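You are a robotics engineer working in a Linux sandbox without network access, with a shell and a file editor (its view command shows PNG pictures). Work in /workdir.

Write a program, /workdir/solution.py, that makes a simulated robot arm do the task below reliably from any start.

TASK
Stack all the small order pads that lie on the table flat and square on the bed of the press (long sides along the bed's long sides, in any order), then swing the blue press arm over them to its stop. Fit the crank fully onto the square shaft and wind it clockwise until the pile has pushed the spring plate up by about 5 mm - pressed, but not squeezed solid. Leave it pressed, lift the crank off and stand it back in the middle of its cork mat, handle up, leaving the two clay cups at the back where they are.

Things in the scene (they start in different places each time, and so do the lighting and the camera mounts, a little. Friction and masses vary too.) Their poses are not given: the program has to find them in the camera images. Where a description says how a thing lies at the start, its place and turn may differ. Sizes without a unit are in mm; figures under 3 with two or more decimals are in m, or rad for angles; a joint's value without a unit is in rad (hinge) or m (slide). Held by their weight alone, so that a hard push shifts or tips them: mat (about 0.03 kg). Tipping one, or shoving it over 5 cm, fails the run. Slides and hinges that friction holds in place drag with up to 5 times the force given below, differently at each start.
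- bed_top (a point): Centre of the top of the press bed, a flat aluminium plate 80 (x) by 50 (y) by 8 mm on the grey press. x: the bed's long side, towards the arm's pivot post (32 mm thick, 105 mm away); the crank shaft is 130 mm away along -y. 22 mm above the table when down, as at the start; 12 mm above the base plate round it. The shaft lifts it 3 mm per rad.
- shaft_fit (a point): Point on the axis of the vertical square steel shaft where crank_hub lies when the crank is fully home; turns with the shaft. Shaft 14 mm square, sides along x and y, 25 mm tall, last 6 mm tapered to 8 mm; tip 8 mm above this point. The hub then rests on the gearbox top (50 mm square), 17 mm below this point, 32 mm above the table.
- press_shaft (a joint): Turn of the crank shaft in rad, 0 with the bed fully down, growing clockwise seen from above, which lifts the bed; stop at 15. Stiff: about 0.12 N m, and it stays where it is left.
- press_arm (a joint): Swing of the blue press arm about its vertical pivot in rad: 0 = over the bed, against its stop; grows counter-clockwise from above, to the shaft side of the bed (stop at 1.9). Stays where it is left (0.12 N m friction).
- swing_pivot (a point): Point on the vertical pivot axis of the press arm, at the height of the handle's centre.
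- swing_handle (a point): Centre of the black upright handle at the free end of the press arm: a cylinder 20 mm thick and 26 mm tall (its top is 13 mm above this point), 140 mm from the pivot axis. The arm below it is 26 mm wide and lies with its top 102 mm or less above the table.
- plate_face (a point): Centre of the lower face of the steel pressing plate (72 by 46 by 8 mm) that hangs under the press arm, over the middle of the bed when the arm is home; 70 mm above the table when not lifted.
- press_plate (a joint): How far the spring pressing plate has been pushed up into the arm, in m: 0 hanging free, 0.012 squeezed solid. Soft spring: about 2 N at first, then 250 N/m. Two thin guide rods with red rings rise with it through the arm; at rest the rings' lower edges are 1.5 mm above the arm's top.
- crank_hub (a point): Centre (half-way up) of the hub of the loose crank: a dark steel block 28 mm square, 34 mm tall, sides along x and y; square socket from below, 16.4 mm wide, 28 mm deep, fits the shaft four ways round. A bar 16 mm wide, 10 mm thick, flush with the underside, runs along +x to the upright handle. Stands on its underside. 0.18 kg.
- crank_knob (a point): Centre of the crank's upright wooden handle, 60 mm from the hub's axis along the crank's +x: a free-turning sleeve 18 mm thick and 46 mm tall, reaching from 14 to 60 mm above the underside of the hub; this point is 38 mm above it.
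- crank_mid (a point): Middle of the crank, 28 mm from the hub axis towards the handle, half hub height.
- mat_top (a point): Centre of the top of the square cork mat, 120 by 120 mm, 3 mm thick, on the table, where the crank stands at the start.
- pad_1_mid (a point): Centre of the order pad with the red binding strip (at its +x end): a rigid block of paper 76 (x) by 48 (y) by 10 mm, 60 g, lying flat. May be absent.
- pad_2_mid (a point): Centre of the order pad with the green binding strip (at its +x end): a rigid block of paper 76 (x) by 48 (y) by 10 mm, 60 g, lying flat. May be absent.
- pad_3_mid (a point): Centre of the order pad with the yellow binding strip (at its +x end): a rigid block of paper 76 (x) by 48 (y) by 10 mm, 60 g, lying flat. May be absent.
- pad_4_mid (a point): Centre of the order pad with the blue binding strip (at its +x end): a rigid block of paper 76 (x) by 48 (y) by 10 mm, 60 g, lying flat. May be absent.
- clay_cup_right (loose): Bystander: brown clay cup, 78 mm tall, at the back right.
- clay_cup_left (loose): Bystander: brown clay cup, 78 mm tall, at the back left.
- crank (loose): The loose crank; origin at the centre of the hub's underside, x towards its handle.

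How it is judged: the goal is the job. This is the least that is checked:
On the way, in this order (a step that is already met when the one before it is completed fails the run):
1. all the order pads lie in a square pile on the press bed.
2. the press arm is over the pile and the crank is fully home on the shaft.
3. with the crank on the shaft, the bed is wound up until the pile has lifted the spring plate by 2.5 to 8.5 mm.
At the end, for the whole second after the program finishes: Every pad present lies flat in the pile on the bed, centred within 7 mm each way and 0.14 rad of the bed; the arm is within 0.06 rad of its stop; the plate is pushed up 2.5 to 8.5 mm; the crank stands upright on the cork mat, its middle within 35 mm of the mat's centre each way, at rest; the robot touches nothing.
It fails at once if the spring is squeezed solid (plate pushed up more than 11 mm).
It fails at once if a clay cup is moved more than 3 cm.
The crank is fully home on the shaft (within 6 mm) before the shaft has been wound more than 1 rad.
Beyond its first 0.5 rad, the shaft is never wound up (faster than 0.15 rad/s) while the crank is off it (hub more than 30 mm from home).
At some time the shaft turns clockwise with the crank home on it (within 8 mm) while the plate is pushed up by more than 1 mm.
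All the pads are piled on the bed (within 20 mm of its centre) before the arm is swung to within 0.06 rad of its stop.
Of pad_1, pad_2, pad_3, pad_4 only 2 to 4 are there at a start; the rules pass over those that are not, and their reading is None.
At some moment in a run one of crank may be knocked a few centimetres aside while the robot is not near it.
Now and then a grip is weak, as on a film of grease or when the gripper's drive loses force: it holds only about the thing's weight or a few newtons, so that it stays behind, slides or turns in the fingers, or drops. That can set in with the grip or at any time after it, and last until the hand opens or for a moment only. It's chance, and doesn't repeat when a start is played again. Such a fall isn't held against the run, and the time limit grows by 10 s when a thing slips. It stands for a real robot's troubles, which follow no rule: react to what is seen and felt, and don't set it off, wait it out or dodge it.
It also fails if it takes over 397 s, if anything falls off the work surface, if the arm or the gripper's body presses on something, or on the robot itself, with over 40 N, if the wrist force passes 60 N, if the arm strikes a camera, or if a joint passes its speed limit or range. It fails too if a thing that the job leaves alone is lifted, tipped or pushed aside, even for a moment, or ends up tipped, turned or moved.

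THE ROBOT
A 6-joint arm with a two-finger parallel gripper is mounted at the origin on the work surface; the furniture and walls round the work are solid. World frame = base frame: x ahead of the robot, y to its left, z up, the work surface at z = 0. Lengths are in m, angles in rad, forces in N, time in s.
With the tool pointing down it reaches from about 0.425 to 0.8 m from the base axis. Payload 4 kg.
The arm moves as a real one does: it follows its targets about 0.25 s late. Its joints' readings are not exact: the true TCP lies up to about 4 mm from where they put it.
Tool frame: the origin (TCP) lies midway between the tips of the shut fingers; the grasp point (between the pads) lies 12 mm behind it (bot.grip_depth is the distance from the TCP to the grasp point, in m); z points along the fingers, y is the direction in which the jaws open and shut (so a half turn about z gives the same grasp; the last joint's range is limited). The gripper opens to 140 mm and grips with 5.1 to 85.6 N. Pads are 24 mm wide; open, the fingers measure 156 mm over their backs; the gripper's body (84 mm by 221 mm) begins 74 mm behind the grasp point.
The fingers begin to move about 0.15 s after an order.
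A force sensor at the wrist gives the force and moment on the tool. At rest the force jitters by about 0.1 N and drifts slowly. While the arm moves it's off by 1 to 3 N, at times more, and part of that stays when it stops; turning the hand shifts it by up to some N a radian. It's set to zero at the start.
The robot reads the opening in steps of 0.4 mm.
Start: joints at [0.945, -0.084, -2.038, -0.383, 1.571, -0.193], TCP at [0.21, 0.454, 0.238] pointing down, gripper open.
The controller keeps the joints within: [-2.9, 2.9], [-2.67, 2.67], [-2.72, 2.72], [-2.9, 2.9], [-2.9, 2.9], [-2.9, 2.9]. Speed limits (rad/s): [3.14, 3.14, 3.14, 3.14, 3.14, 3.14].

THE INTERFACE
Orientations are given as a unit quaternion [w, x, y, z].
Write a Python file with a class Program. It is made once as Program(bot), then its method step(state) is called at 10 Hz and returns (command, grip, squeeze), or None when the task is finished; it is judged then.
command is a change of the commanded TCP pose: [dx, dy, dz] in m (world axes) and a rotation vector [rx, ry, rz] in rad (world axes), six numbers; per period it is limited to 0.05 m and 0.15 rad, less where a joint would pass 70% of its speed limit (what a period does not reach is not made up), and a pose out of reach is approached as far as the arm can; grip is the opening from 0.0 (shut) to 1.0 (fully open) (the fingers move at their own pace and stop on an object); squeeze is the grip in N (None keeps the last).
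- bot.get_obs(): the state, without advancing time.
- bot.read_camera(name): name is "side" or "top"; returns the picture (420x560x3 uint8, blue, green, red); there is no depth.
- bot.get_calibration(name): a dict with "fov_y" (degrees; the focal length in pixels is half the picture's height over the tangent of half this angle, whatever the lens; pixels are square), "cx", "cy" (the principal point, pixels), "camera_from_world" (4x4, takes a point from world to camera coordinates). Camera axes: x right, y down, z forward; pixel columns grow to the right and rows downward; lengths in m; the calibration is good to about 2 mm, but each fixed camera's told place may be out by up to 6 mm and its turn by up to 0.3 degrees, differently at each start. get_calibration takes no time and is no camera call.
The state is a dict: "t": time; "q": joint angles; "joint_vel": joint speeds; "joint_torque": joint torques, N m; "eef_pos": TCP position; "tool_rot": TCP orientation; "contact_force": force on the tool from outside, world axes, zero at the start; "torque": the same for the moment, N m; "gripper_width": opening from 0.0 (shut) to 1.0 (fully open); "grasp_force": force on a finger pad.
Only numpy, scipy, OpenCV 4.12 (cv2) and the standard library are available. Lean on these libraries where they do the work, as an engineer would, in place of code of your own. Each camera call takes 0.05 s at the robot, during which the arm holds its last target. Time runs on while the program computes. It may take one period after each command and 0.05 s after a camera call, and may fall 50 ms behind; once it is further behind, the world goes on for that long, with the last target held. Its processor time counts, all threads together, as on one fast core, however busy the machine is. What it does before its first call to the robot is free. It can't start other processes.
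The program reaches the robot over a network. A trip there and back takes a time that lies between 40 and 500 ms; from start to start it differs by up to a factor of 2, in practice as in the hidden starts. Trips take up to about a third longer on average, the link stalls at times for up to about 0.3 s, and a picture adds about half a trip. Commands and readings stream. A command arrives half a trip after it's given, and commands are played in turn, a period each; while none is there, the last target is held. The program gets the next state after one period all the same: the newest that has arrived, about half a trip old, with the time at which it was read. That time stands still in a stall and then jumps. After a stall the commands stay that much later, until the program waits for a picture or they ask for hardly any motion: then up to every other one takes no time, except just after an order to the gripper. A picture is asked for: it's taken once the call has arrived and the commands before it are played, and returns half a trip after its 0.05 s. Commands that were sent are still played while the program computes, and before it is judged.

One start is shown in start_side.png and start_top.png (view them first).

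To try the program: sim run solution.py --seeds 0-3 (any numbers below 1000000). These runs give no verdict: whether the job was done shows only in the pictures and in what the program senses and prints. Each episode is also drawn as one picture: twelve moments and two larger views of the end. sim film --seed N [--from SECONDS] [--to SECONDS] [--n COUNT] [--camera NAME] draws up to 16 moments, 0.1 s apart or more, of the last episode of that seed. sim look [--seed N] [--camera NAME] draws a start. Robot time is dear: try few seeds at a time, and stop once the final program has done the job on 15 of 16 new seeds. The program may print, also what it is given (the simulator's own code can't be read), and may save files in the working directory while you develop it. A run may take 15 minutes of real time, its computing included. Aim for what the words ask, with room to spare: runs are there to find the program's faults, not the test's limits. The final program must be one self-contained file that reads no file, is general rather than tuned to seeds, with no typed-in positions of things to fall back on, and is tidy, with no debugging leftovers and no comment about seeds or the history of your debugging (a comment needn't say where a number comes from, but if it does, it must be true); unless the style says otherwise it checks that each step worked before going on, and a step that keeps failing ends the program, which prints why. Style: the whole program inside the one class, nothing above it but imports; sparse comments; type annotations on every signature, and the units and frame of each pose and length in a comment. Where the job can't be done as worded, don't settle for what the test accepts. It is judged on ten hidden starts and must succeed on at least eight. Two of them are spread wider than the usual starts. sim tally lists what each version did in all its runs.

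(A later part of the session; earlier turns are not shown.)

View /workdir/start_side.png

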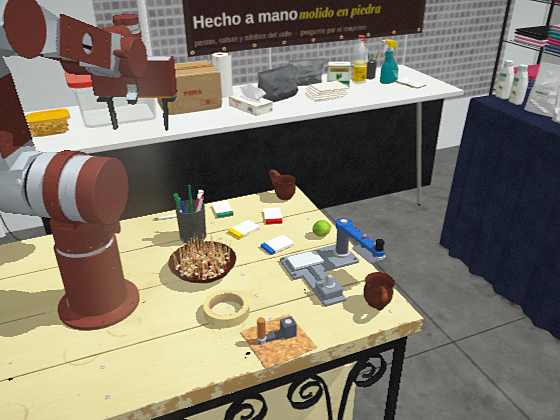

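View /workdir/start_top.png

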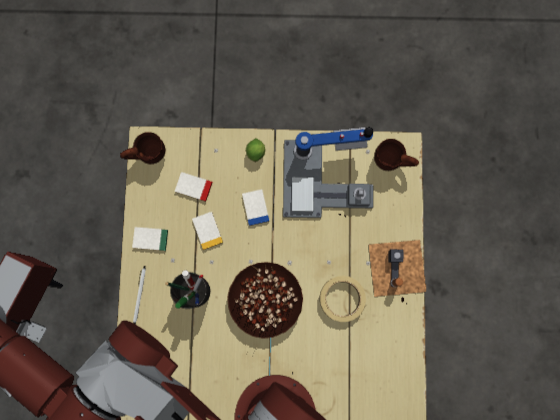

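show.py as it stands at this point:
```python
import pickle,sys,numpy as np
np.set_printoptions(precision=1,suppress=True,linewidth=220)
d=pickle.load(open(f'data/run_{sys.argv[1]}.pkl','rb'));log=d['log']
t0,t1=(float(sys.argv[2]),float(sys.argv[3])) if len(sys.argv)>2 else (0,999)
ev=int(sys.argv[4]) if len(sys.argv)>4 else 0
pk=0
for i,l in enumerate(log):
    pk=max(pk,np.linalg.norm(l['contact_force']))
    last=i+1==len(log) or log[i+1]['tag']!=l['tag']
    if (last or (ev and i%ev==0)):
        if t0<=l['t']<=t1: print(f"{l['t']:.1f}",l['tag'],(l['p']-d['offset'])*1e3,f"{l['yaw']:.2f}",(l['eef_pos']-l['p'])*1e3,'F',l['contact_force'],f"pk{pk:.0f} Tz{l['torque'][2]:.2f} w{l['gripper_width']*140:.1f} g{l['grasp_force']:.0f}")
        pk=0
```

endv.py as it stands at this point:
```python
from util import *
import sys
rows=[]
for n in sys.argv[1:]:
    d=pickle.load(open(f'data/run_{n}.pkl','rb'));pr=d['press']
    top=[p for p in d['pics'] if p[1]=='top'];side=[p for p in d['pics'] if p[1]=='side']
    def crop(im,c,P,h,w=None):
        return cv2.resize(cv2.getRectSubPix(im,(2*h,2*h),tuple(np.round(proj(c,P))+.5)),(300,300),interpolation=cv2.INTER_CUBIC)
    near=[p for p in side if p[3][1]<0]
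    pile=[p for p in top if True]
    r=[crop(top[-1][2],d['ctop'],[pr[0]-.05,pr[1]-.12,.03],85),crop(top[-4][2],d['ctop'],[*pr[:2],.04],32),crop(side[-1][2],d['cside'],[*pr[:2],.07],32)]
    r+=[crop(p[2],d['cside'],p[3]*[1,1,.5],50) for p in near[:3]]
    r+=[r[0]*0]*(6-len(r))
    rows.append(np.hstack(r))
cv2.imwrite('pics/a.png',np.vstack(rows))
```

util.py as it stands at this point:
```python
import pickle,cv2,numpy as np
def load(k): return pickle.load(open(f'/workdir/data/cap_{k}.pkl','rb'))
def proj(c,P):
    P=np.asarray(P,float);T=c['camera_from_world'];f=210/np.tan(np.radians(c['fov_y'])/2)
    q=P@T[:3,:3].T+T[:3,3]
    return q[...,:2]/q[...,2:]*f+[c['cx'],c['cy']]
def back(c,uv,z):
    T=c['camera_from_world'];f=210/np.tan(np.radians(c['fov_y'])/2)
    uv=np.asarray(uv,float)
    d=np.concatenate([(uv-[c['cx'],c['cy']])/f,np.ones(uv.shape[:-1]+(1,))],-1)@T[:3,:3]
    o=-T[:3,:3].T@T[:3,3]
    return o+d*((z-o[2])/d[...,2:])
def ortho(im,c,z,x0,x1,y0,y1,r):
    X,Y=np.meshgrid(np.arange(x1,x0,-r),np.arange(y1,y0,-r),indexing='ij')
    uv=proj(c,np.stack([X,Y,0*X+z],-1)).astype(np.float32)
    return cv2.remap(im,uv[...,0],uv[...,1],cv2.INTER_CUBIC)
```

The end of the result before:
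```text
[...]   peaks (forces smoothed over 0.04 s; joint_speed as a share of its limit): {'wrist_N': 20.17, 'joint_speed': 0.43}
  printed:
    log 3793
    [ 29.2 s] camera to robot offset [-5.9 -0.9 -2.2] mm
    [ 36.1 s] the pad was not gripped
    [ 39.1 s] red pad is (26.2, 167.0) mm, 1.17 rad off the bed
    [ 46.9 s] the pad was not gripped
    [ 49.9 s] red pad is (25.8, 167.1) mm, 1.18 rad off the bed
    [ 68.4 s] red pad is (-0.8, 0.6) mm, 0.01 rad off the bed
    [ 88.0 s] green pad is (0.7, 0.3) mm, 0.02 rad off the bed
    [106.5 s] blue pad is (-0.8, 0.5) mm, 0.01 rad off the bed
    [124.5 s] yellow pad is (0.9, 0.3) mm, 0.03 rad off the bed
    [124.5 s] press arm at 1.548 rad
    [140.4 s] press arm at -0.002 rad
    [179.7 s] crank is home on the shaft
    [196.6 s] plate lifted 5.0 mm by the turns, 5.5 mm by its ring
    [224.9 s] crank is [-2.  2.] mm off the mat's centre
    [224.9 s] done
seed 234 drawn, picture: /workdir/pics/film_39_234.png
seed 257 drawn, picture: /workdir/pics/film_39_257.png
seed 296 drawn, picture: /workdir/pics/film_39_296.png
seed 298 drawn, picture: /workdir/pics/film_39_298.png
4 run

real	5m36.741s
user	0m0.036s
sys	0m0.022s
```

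```bash
cd /workdir; python3 show.py 3793 35 36.2 1; python3 show.py 3793 45.7 46.6 1; python3 show.py 9661 36 36.8 1; python3 show.py 6935 133 141 2;  python3 endv.py 9661 7953 6935 3793; python3 - <<'E'
from util import *
o=[]
for n in('9661','7953','6935','3793'):
    d=pickle.load(open(f'data/run_{n}.pkl','rb'));T=[q[2] for q in d['pics'] if q[1]=='top']
    o.append(np.vstack([T[-1][110:370,100:550],(cv2.absdiff(T[0],T[-1])[110:370,100:550].astype(int)*3).clip(0,255).astype(np.uint8)]))
cv2.imwrite('pics/a.png',np.vstack([cv2.imread('pics/a.png'),np.hstack(o)]))
E
```

View /workdir/pics/a.png

```text
35.0 stack_pads/carry_pad/grasp/close [539.6 127.6   3. ] 1.08 [0.1 0.  0.1] F [-0.2  0.1 -0.2] pk0 Tz0.01 w56.9 g0
35.2 stack_pads/carry_pad/grasp/close/wait [539.6 127.6   3. ] 1.08 [ 0.2 -0.   0.1] F [-0.   0.1 -0.1] pk0 Tz0.02 w47.6 g16
35.3 stack_pads/carry_pad/grasp/close/wait [539.6 127.6   3. ] 1.08 [ 0.2 -0.   0.1] F [-0.1  0.1 -0.2] pk0 Tz-0.01 w47.6 g12
35.4 stack_pads/carry_pad/grasp/open [539.6 127.6   3. ] 1.08 [ 0.2 -0.   0.1] F [-0.2  0.1 -0.1] pk0 Tz-0.01 w48.0 g3
35.5 stack_pads/carry_pad/grasp/open [539.6 127.6   3. ] 1.08 [ 0.2 -0.   0.1] F [-0.1  0.1 -0.1] pk0 Tz-0.01 w48.0 g2
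35.6 stack_pads/carry_pad/grasp/open [539.6 127.6   3. ] 1.08 [ 0.2 -0.   0.1] F [-0.1  0.1 -0.1] pk0 Tz-0.00 w48.0 g2
35.7 stack_pads/carry_pad/grasp/open [539.6 127.6   3. ] 1.08 [ 0.2 -0.   0.1] F [-0.1  0.1 -0.2] pk0 Tz-0.01 w48.0 g2
35.8 stack_pads/carry_pad/grasp/open [539.6 127.6   3. ] 1.08 [ 0.2 -0.   0.1] F [ 0.  0. -0.] pk0 Tz-0.01 w48.0 g2
35.9 stack_pads/carry_pad/grasp/open [539.6 127.6   3. ] 1.08 [ 0.1 -0.   0.1] F [-0.1  0.1 -0.1] pk0 Tz0.01 w48.0 g0
36.0 stack_pads/carry_pad/grasp/open [539.6 127.6   3. ] 1.08 [-0. -0. -0.] F [-0.1  0.  -0.4] pk0 Tz0.01 w61.3 g0
36.1 stack_pads/survey/travel/rise/glide [539.6 127.6   9.1] 1.08 [-0.  -0.  -6.1] F [-0.   0.  -0.2] pk0 Tz-0.01 w65.4 g0
36.2 stack_pads/survey/travel/rise/glide [539.6 127.6  25.2] 1.08 [ -0.   -0.  -22.2] F [-0.2  0.  -0.2] pk0 Tz-0.00 w65.8 g0
45.8 stack_pads/carry_pad/grasp/close [539.1 127.8   3. ] 1.09 [ 0.2 -0.1  0.1] F [-0.   0.2  0. ] pk0 Tz0.01 w66.2 g0
45.9 stack_pads/carry_pad/grasp/close [539.1 127.8   3. ] 1.09 [ 0.2 -0.1  0.1] F [-0.1  0.2 -0. ] pk0 Tz0.00 w49.1 g0
46.0 stack_pads/carry_pad/grasp/close/wait [539.1 127.8   3. ] 1.09 [ 0.2 -0.1  0.1] F [-0.   0.1 -0.1] pk0 Tz0.01 w47.6 g16
46.1 stack_pads/carry_pad/grasp/close/wait [539.1 127.8   3. ] 1.09 [ 0.2 -0.1  0.1] F [-0.   0.2 -0. ] pk0 Tz-0.01 w47.6 g9
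46.2 stack_pads/carry_pad/grasp/open [539.1 127.8   3. ] 1.09 [ 0.2 -0.1  0.1] F [-0.   0.3  0.1] pk0 Tz-0.01 w48.0 g2
46.3 stack_pads/carry_pad/grasp/open [539.1 127.8   3. ] 1.09 [ 0.2 -0.1  0.1] F [-0.1  0.2  0.1] pk0 Tz-0.01 w48.0 g2
46.4 stack_pads/carry_pad/grasp/open [539.1 127.8   3. ] 1.09 [ 0.2 -0.1  0.1] F [-0.1  0.2  0.1] pk0 Tz-0.02 w48.0 g2
46.5 stack_pads/carry_pad/grasp/open [539.1 127.8   3. ] 1.09 [ 0.2 -0.1  0.1] F [0.1 0.3 0.1] pk0 Tz-0.01 w48.0 g2
46.6 stack_pads/carry_pad/grasp/open [539.1 127.8   3. ] 1.09 [ 0.1 -0.1  0.1] F [0.1 0.1 0.1] pk0 Tz-0.00 w48.0 g2
36.1 stack_pads/carry_pad/grasp/close [443.6 297.5   3. ] -0.27 [0.1 0.  0.1] F [-0.8 -0.6  0. ] pk1 Tz0.02 w66.2 g0
36.2 stack_pads/carry_pad/grasp/close [443.6 297.5   3. ] -0.27 [0.1 0.  0.1] F [-0.8 -0.6  0. ] pk1 Tz0.03 w55.4 g0
36.3 stack_pads/carry_pad/grasp/close/wait [443.6 297.5   3. ] -0.27 [0.1 0.  0.1] F [-0.7 -0.6 -0.2] pk1 Tz0.03 w47.6 g16
36.4 stack_pads/carry_pad/grasp/close/wait [443.6 297.5   3. ] -0.27 [0.1 0.1 0.1] F [-0.8 -0.6  0.1] pk1 Tz0.02 w47.6 g16
36.5 stack_pads/carry_pad/grasp/open [443.6 297.5   3. ] -0.27 [0.1 0.1 0.1] F [-0.7 -0.6  0. ] pk1 Tz0.02 w48.0 g3
36.6 stack_pads/carry_pad/grasp/open [443.6 297.5   3. ] -0.27 [0.1 0.1 0.1] F [-0.8 -0.6 -0. ] pk1 Tz0.03 w48.0 g3
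36.7 stack_pads/carry_pad/grasp/open [443.6 297.5   3. ] -0.27 [0.1 0.1 0.1] F [-0.7 -0.6 -0. ] pk1 Tz0.02 w48.0 g3
36.8 stack_pads/carry_pad/grasp/open [443.6 297.5   3. ] -0.27 [0.1 0.1 0.1] F [-0.8 -0.6 -0. ] pk1 Tz0.02 w48.0 g3
133.1 press_pile/fit_crank/slide_on/lower/wait [ 477.9 -141.6   49.7] 1.67 [ 1.1  0.5 -0.7] F [-4.2 -0.6 10.4] pk11 Tz-0.04 w27.9 g16
133.3 press_pile/fit_crank/slide_on/lower/wait [ 477.9 -141.6   49.7] 1.67 [ 0.8  0.5 -0.7] F [ 1.6 -4.4  1.7] pk9 Tz-0.00 w27.9 g16
133.4 press_pile/fit_crank/slide_on/lower/wait [ 477.9 -141.6   49.7] 1.67 [ 0.4  0.4 -0.6] F [ 1.7 -5.2  0.2] pk5 Tz-0.02 w27.9 g16
133.4 press_pile/fit_crank/open [ 477.9 -141.6   49.7] 1.67 [ 0.1  0.4 -0.6] F [ 1.6 -5.4 -0.4] pk6 Tz-0.02 w27.9 g16
134.2 press_pile/fit_crank/open [ 477.9 -141.6   49.7] 1.67 [-0.2  0.4 -0.6] F [ 1.8 -5.8 -1.1] pk6 Tz-0.01 w27.9 g16
134.4 press_pile/fit_crank/open [ 477.9 -141.6   49.7] 1.67 [-0.2  0.4 -0.6] F [ 1.9 -5.8 -1.2] pk6 Tz-0.02 w27.9 g16
134.6 press_pile/fit_crank/open [ 477.9 -141.6   49.7] 1.67 [-0.7  1.9 -1.4] F [ 0.1 -1.2  0.4] pk1 Tz0.01 w50.6 g0
134.8 press_pile/wind/glide [ 477.9 -141.6   48.4] 1.67 [-0.6  1.4  0.3] F [-0.1 -0.3 -0. ] pk0 Tz0.01 w55.8 g0
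134.9 press_pile/wind/glide [ 477.9 -141.6   48. ] 1.67 [-0.5  1.   1. ] F [-0.4 -0.5 -0.1] pk1 Tz0.00 w56.1 g0
135.0 press_pile/wind/settle [ 477.9 -141.6   48. ] 1.67 [-0.2  0.5  1.3] F [ 0.  -0.3 -0.1] pk0 Tz-0.01 w56.1 g0
135.2 press_pile/wind/settle [ 477.9 -141.6   48. ] 1.67 [-0.   0.1  1.6] F [ 0.1 -0.5  0.1] pk1 Tz0.00 w56.1 g0
135.4 press_pile/wind/settle [ 477.9 -141.6   48. ] 1.67 [ 0.2 -0.1  1.1] F [ 0.  -0.1 -0.1] pk1 Tz0.01 w56.1 g0
135.5 press_pile/wind/settle [ 477.9 -141.6   48. ] 1.67 [ 0.1 -0.1  0.6] F [-0.1 -0.1 -0.2] pk0 Tz0.01 w56.1 g0
135.6 press_pile/wind/grasp/close [ 477.9 -141.6   48. ] 1.67 [ 0.1 -0.   0.3] F [-0.  -0.2 -0.1] pk0 Tz0.01 w56.1 g0
135.8 press_pile/wind/grasp/close [ 477.9 -141.6   48. ] 1.67 [ 0.1 -0.   0.1] F [-0.1 -0.3  0. ] pk0 Tz0.00 w56.1 g0
136.0 press_pile/wind/grasp/close [ 477.9 -141.6   48. ] 1.67 [ 0.1 -0.   0.1] F [-0.1 -0.3 -0. ] pk0 Tz-0.02 w56.1 g0
136.2 press_pile/wind/grasp/close [ 477.9 -141.6   48. ] 1.67 [ 0. -0.  0.] F [-0.1 -0.4 -0. ] pk0 Tz0.00 w35.3 g0
136.4 press_pile/wind/grasp/close/wait [ 477.9 -141.6   48. ] 1.67 [ 0.1 -0.   0. ] F [-0.  -0.4 -0.1] pk0 Tz0.00 w27.5 g60
136.6 press_pile/wind/mean_force [ 477.9 -141.6   48. ] 1.67 [ 0.1 -0.   0. ] F [ 0.  -0.3 -0. ] pk0 Tz-0.01 w27.5 g60
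136.7 press_pile/wind/mean_force [ 477.9 -141.6   48. ] 1.67 [ 0. -0.  0.] F [-0.  -0.4 -0.1] pk0 Tz0.00 w27.5 g60
136.8 press_pile/wind [ 477.9 -141.6   48. ] 1.67 [ 0. -0.  0.] F [-0.  -0.3 -0. ] pk0 Tz0.01 w27.5 g60
137.0 press_pile/wind [ 477.9 -141.6   48. ] 1.65 [ 0. -0.  0.] F [ 0.  -0.3 -0.1] pk0 Tz0.01 w27.5 g60
137.2 press_pile/wind [ 477.9 -141.6   48. ] 1.60 [ 0.1 -0.   0. ] F [-0.1 -0.3  0. ] pk0 Tz-0.01 w27.5 g60
137.4 press_pile/wind [ 477.9 -141.6   48. ] 1.54 [ 0.1 -0.   0. ] F [ 0.2 -0.3 -0.2] pk0 Tz0.02 w27.5 g60
137.6 press_pile/wind [ 477.9 -141.6   48. ] 1.45 [ 0.  -0.1  0. ] F [ 0.5 -0.5 -0.6] pk1 Tz0.02 w27.5 g60
137.8 press_pile/wind [ 477.9 -141.6   48. ] 1.35 [-0.  -0.3  0. ] F [ 0.5 -1.3 -0.5] pk2 Tz0.02 w27.5 g60
138.0 press_pile/wind [ 477.9 -141.6   48. ] 1.23 [-0.2 -0.6  0. ] F [ 1.  -3.5 -1.3] pk4 Tz0.02 w27.5 g60
138.2 press_pile/wind [ 477.9 -141.6   48. ] 1.10 [-0.1 -1.   0.2] F [ 2.3 -4.2 -2.1] pk5 Tz0.04 w27.5 g60
138.4 press_pile/wind [ 477.9 -141.6   48. ] 0.95 [-0.2 -1.1  0.2] F [ 0.9 -3.4 -0.7] pk4 Tz0.15 w27.5 g60
138.6 press_pile/wind [ 477.9 -141.6   48. ] 0.79 [-0.3 -1.1  0.2] F [-1.  -2.   1.5] pk3 Tz0.14 w27.5 g60
138.8 press_pile/wind [ 477.9 -141.6   48. ] 0.62 [-0.4 -1.1  0.1] F [-3.  -2.2  2.8] pk5 Tz0.14 w27.5 g60
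139.0 press_pile/wind [ 477.9 -141.6   48. ] 0.44 [-0.5 -1.   0.1] F [-3.7 -0.9  4.8] pk6 Tz0.15 w27.5 g60
139.2 press_pile/wind [ 477.9 -141.6   48. ] 0.25 [-0.6 -1.   0. ] F [-7.3  0.5  7.5] pk10 Tz0.17 w27.5 g60
139.4 press_pile/wind [ 477.9 -141.6   48. ] 0.06 [-0.7 -0.8  0. ] F [-9.   1.9 11.4] pk15 Tz0.18 w27.5 g60
139.6 press_pile/wind [ 477.9 -141.6   48. ] -0.14 [-0.8 -0.7  0. ] F [-12.2   3.2  15.2] pk20 Tz0.19 w27.5 g60
139.8 press_pile/wind [ 477.9 -141.6   48. ] -0.35 [-0.8 -0.5 -0. ] F [-14.1   4.1  17.5] pk23 Tz0.19 w27.5 g60
140.0 press_pile/wind [ 477.9 -141.6   48. ] -0.56 [-0.8 -0.4 -0. ] F [-15.5   6.5  20.3] pk26 Tz0.21 w27.5 g60
140.2 press_pile/wind [ 477.9 -141.6   48. ] -0.76 [-0.8 -0.2 -0. ] F [-17.6   6.7  22.8] pk30 Tz0.22 w27.5 g60
140.3 press_pile/wind [ 477.9 -141.6   48. ] -0.87 [-0.8 -0.1 -0. ] F [-17.    7.3  23.3] pk30 Tz0.20 w27.5 g60
140.4 press_pile/wind/open [ 477.9 -141.6   48. ] -0.87 [-0.8  0.  -0. ] F [-18.3   7.6  24.2] pk31 Tz0.22 w27.5 g60
140.6 press_pile/wind/open [ 477.9 -141.6   48. ] -0.87 [-0.7  0.2 -0. ] F [-17.5   7.8  24.4] pk32 Tz0.22 w27.5 g60
140.8 press_pile/wind/open [ 477.9 -141.6   48. ] -0.87 [-0.6  0.4 -0. ] F [-16.1   8.1  23.9] pk31 Tz0.22 w27.5 g60
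141.0 press_pile/wind/open [ 477.9 -141.6   48. ] -0.87 [-0.2  0.3 -0.3] F [ 1.7 -0.1  0.1] pk3 Tz-0.01 w46.5 g0
```

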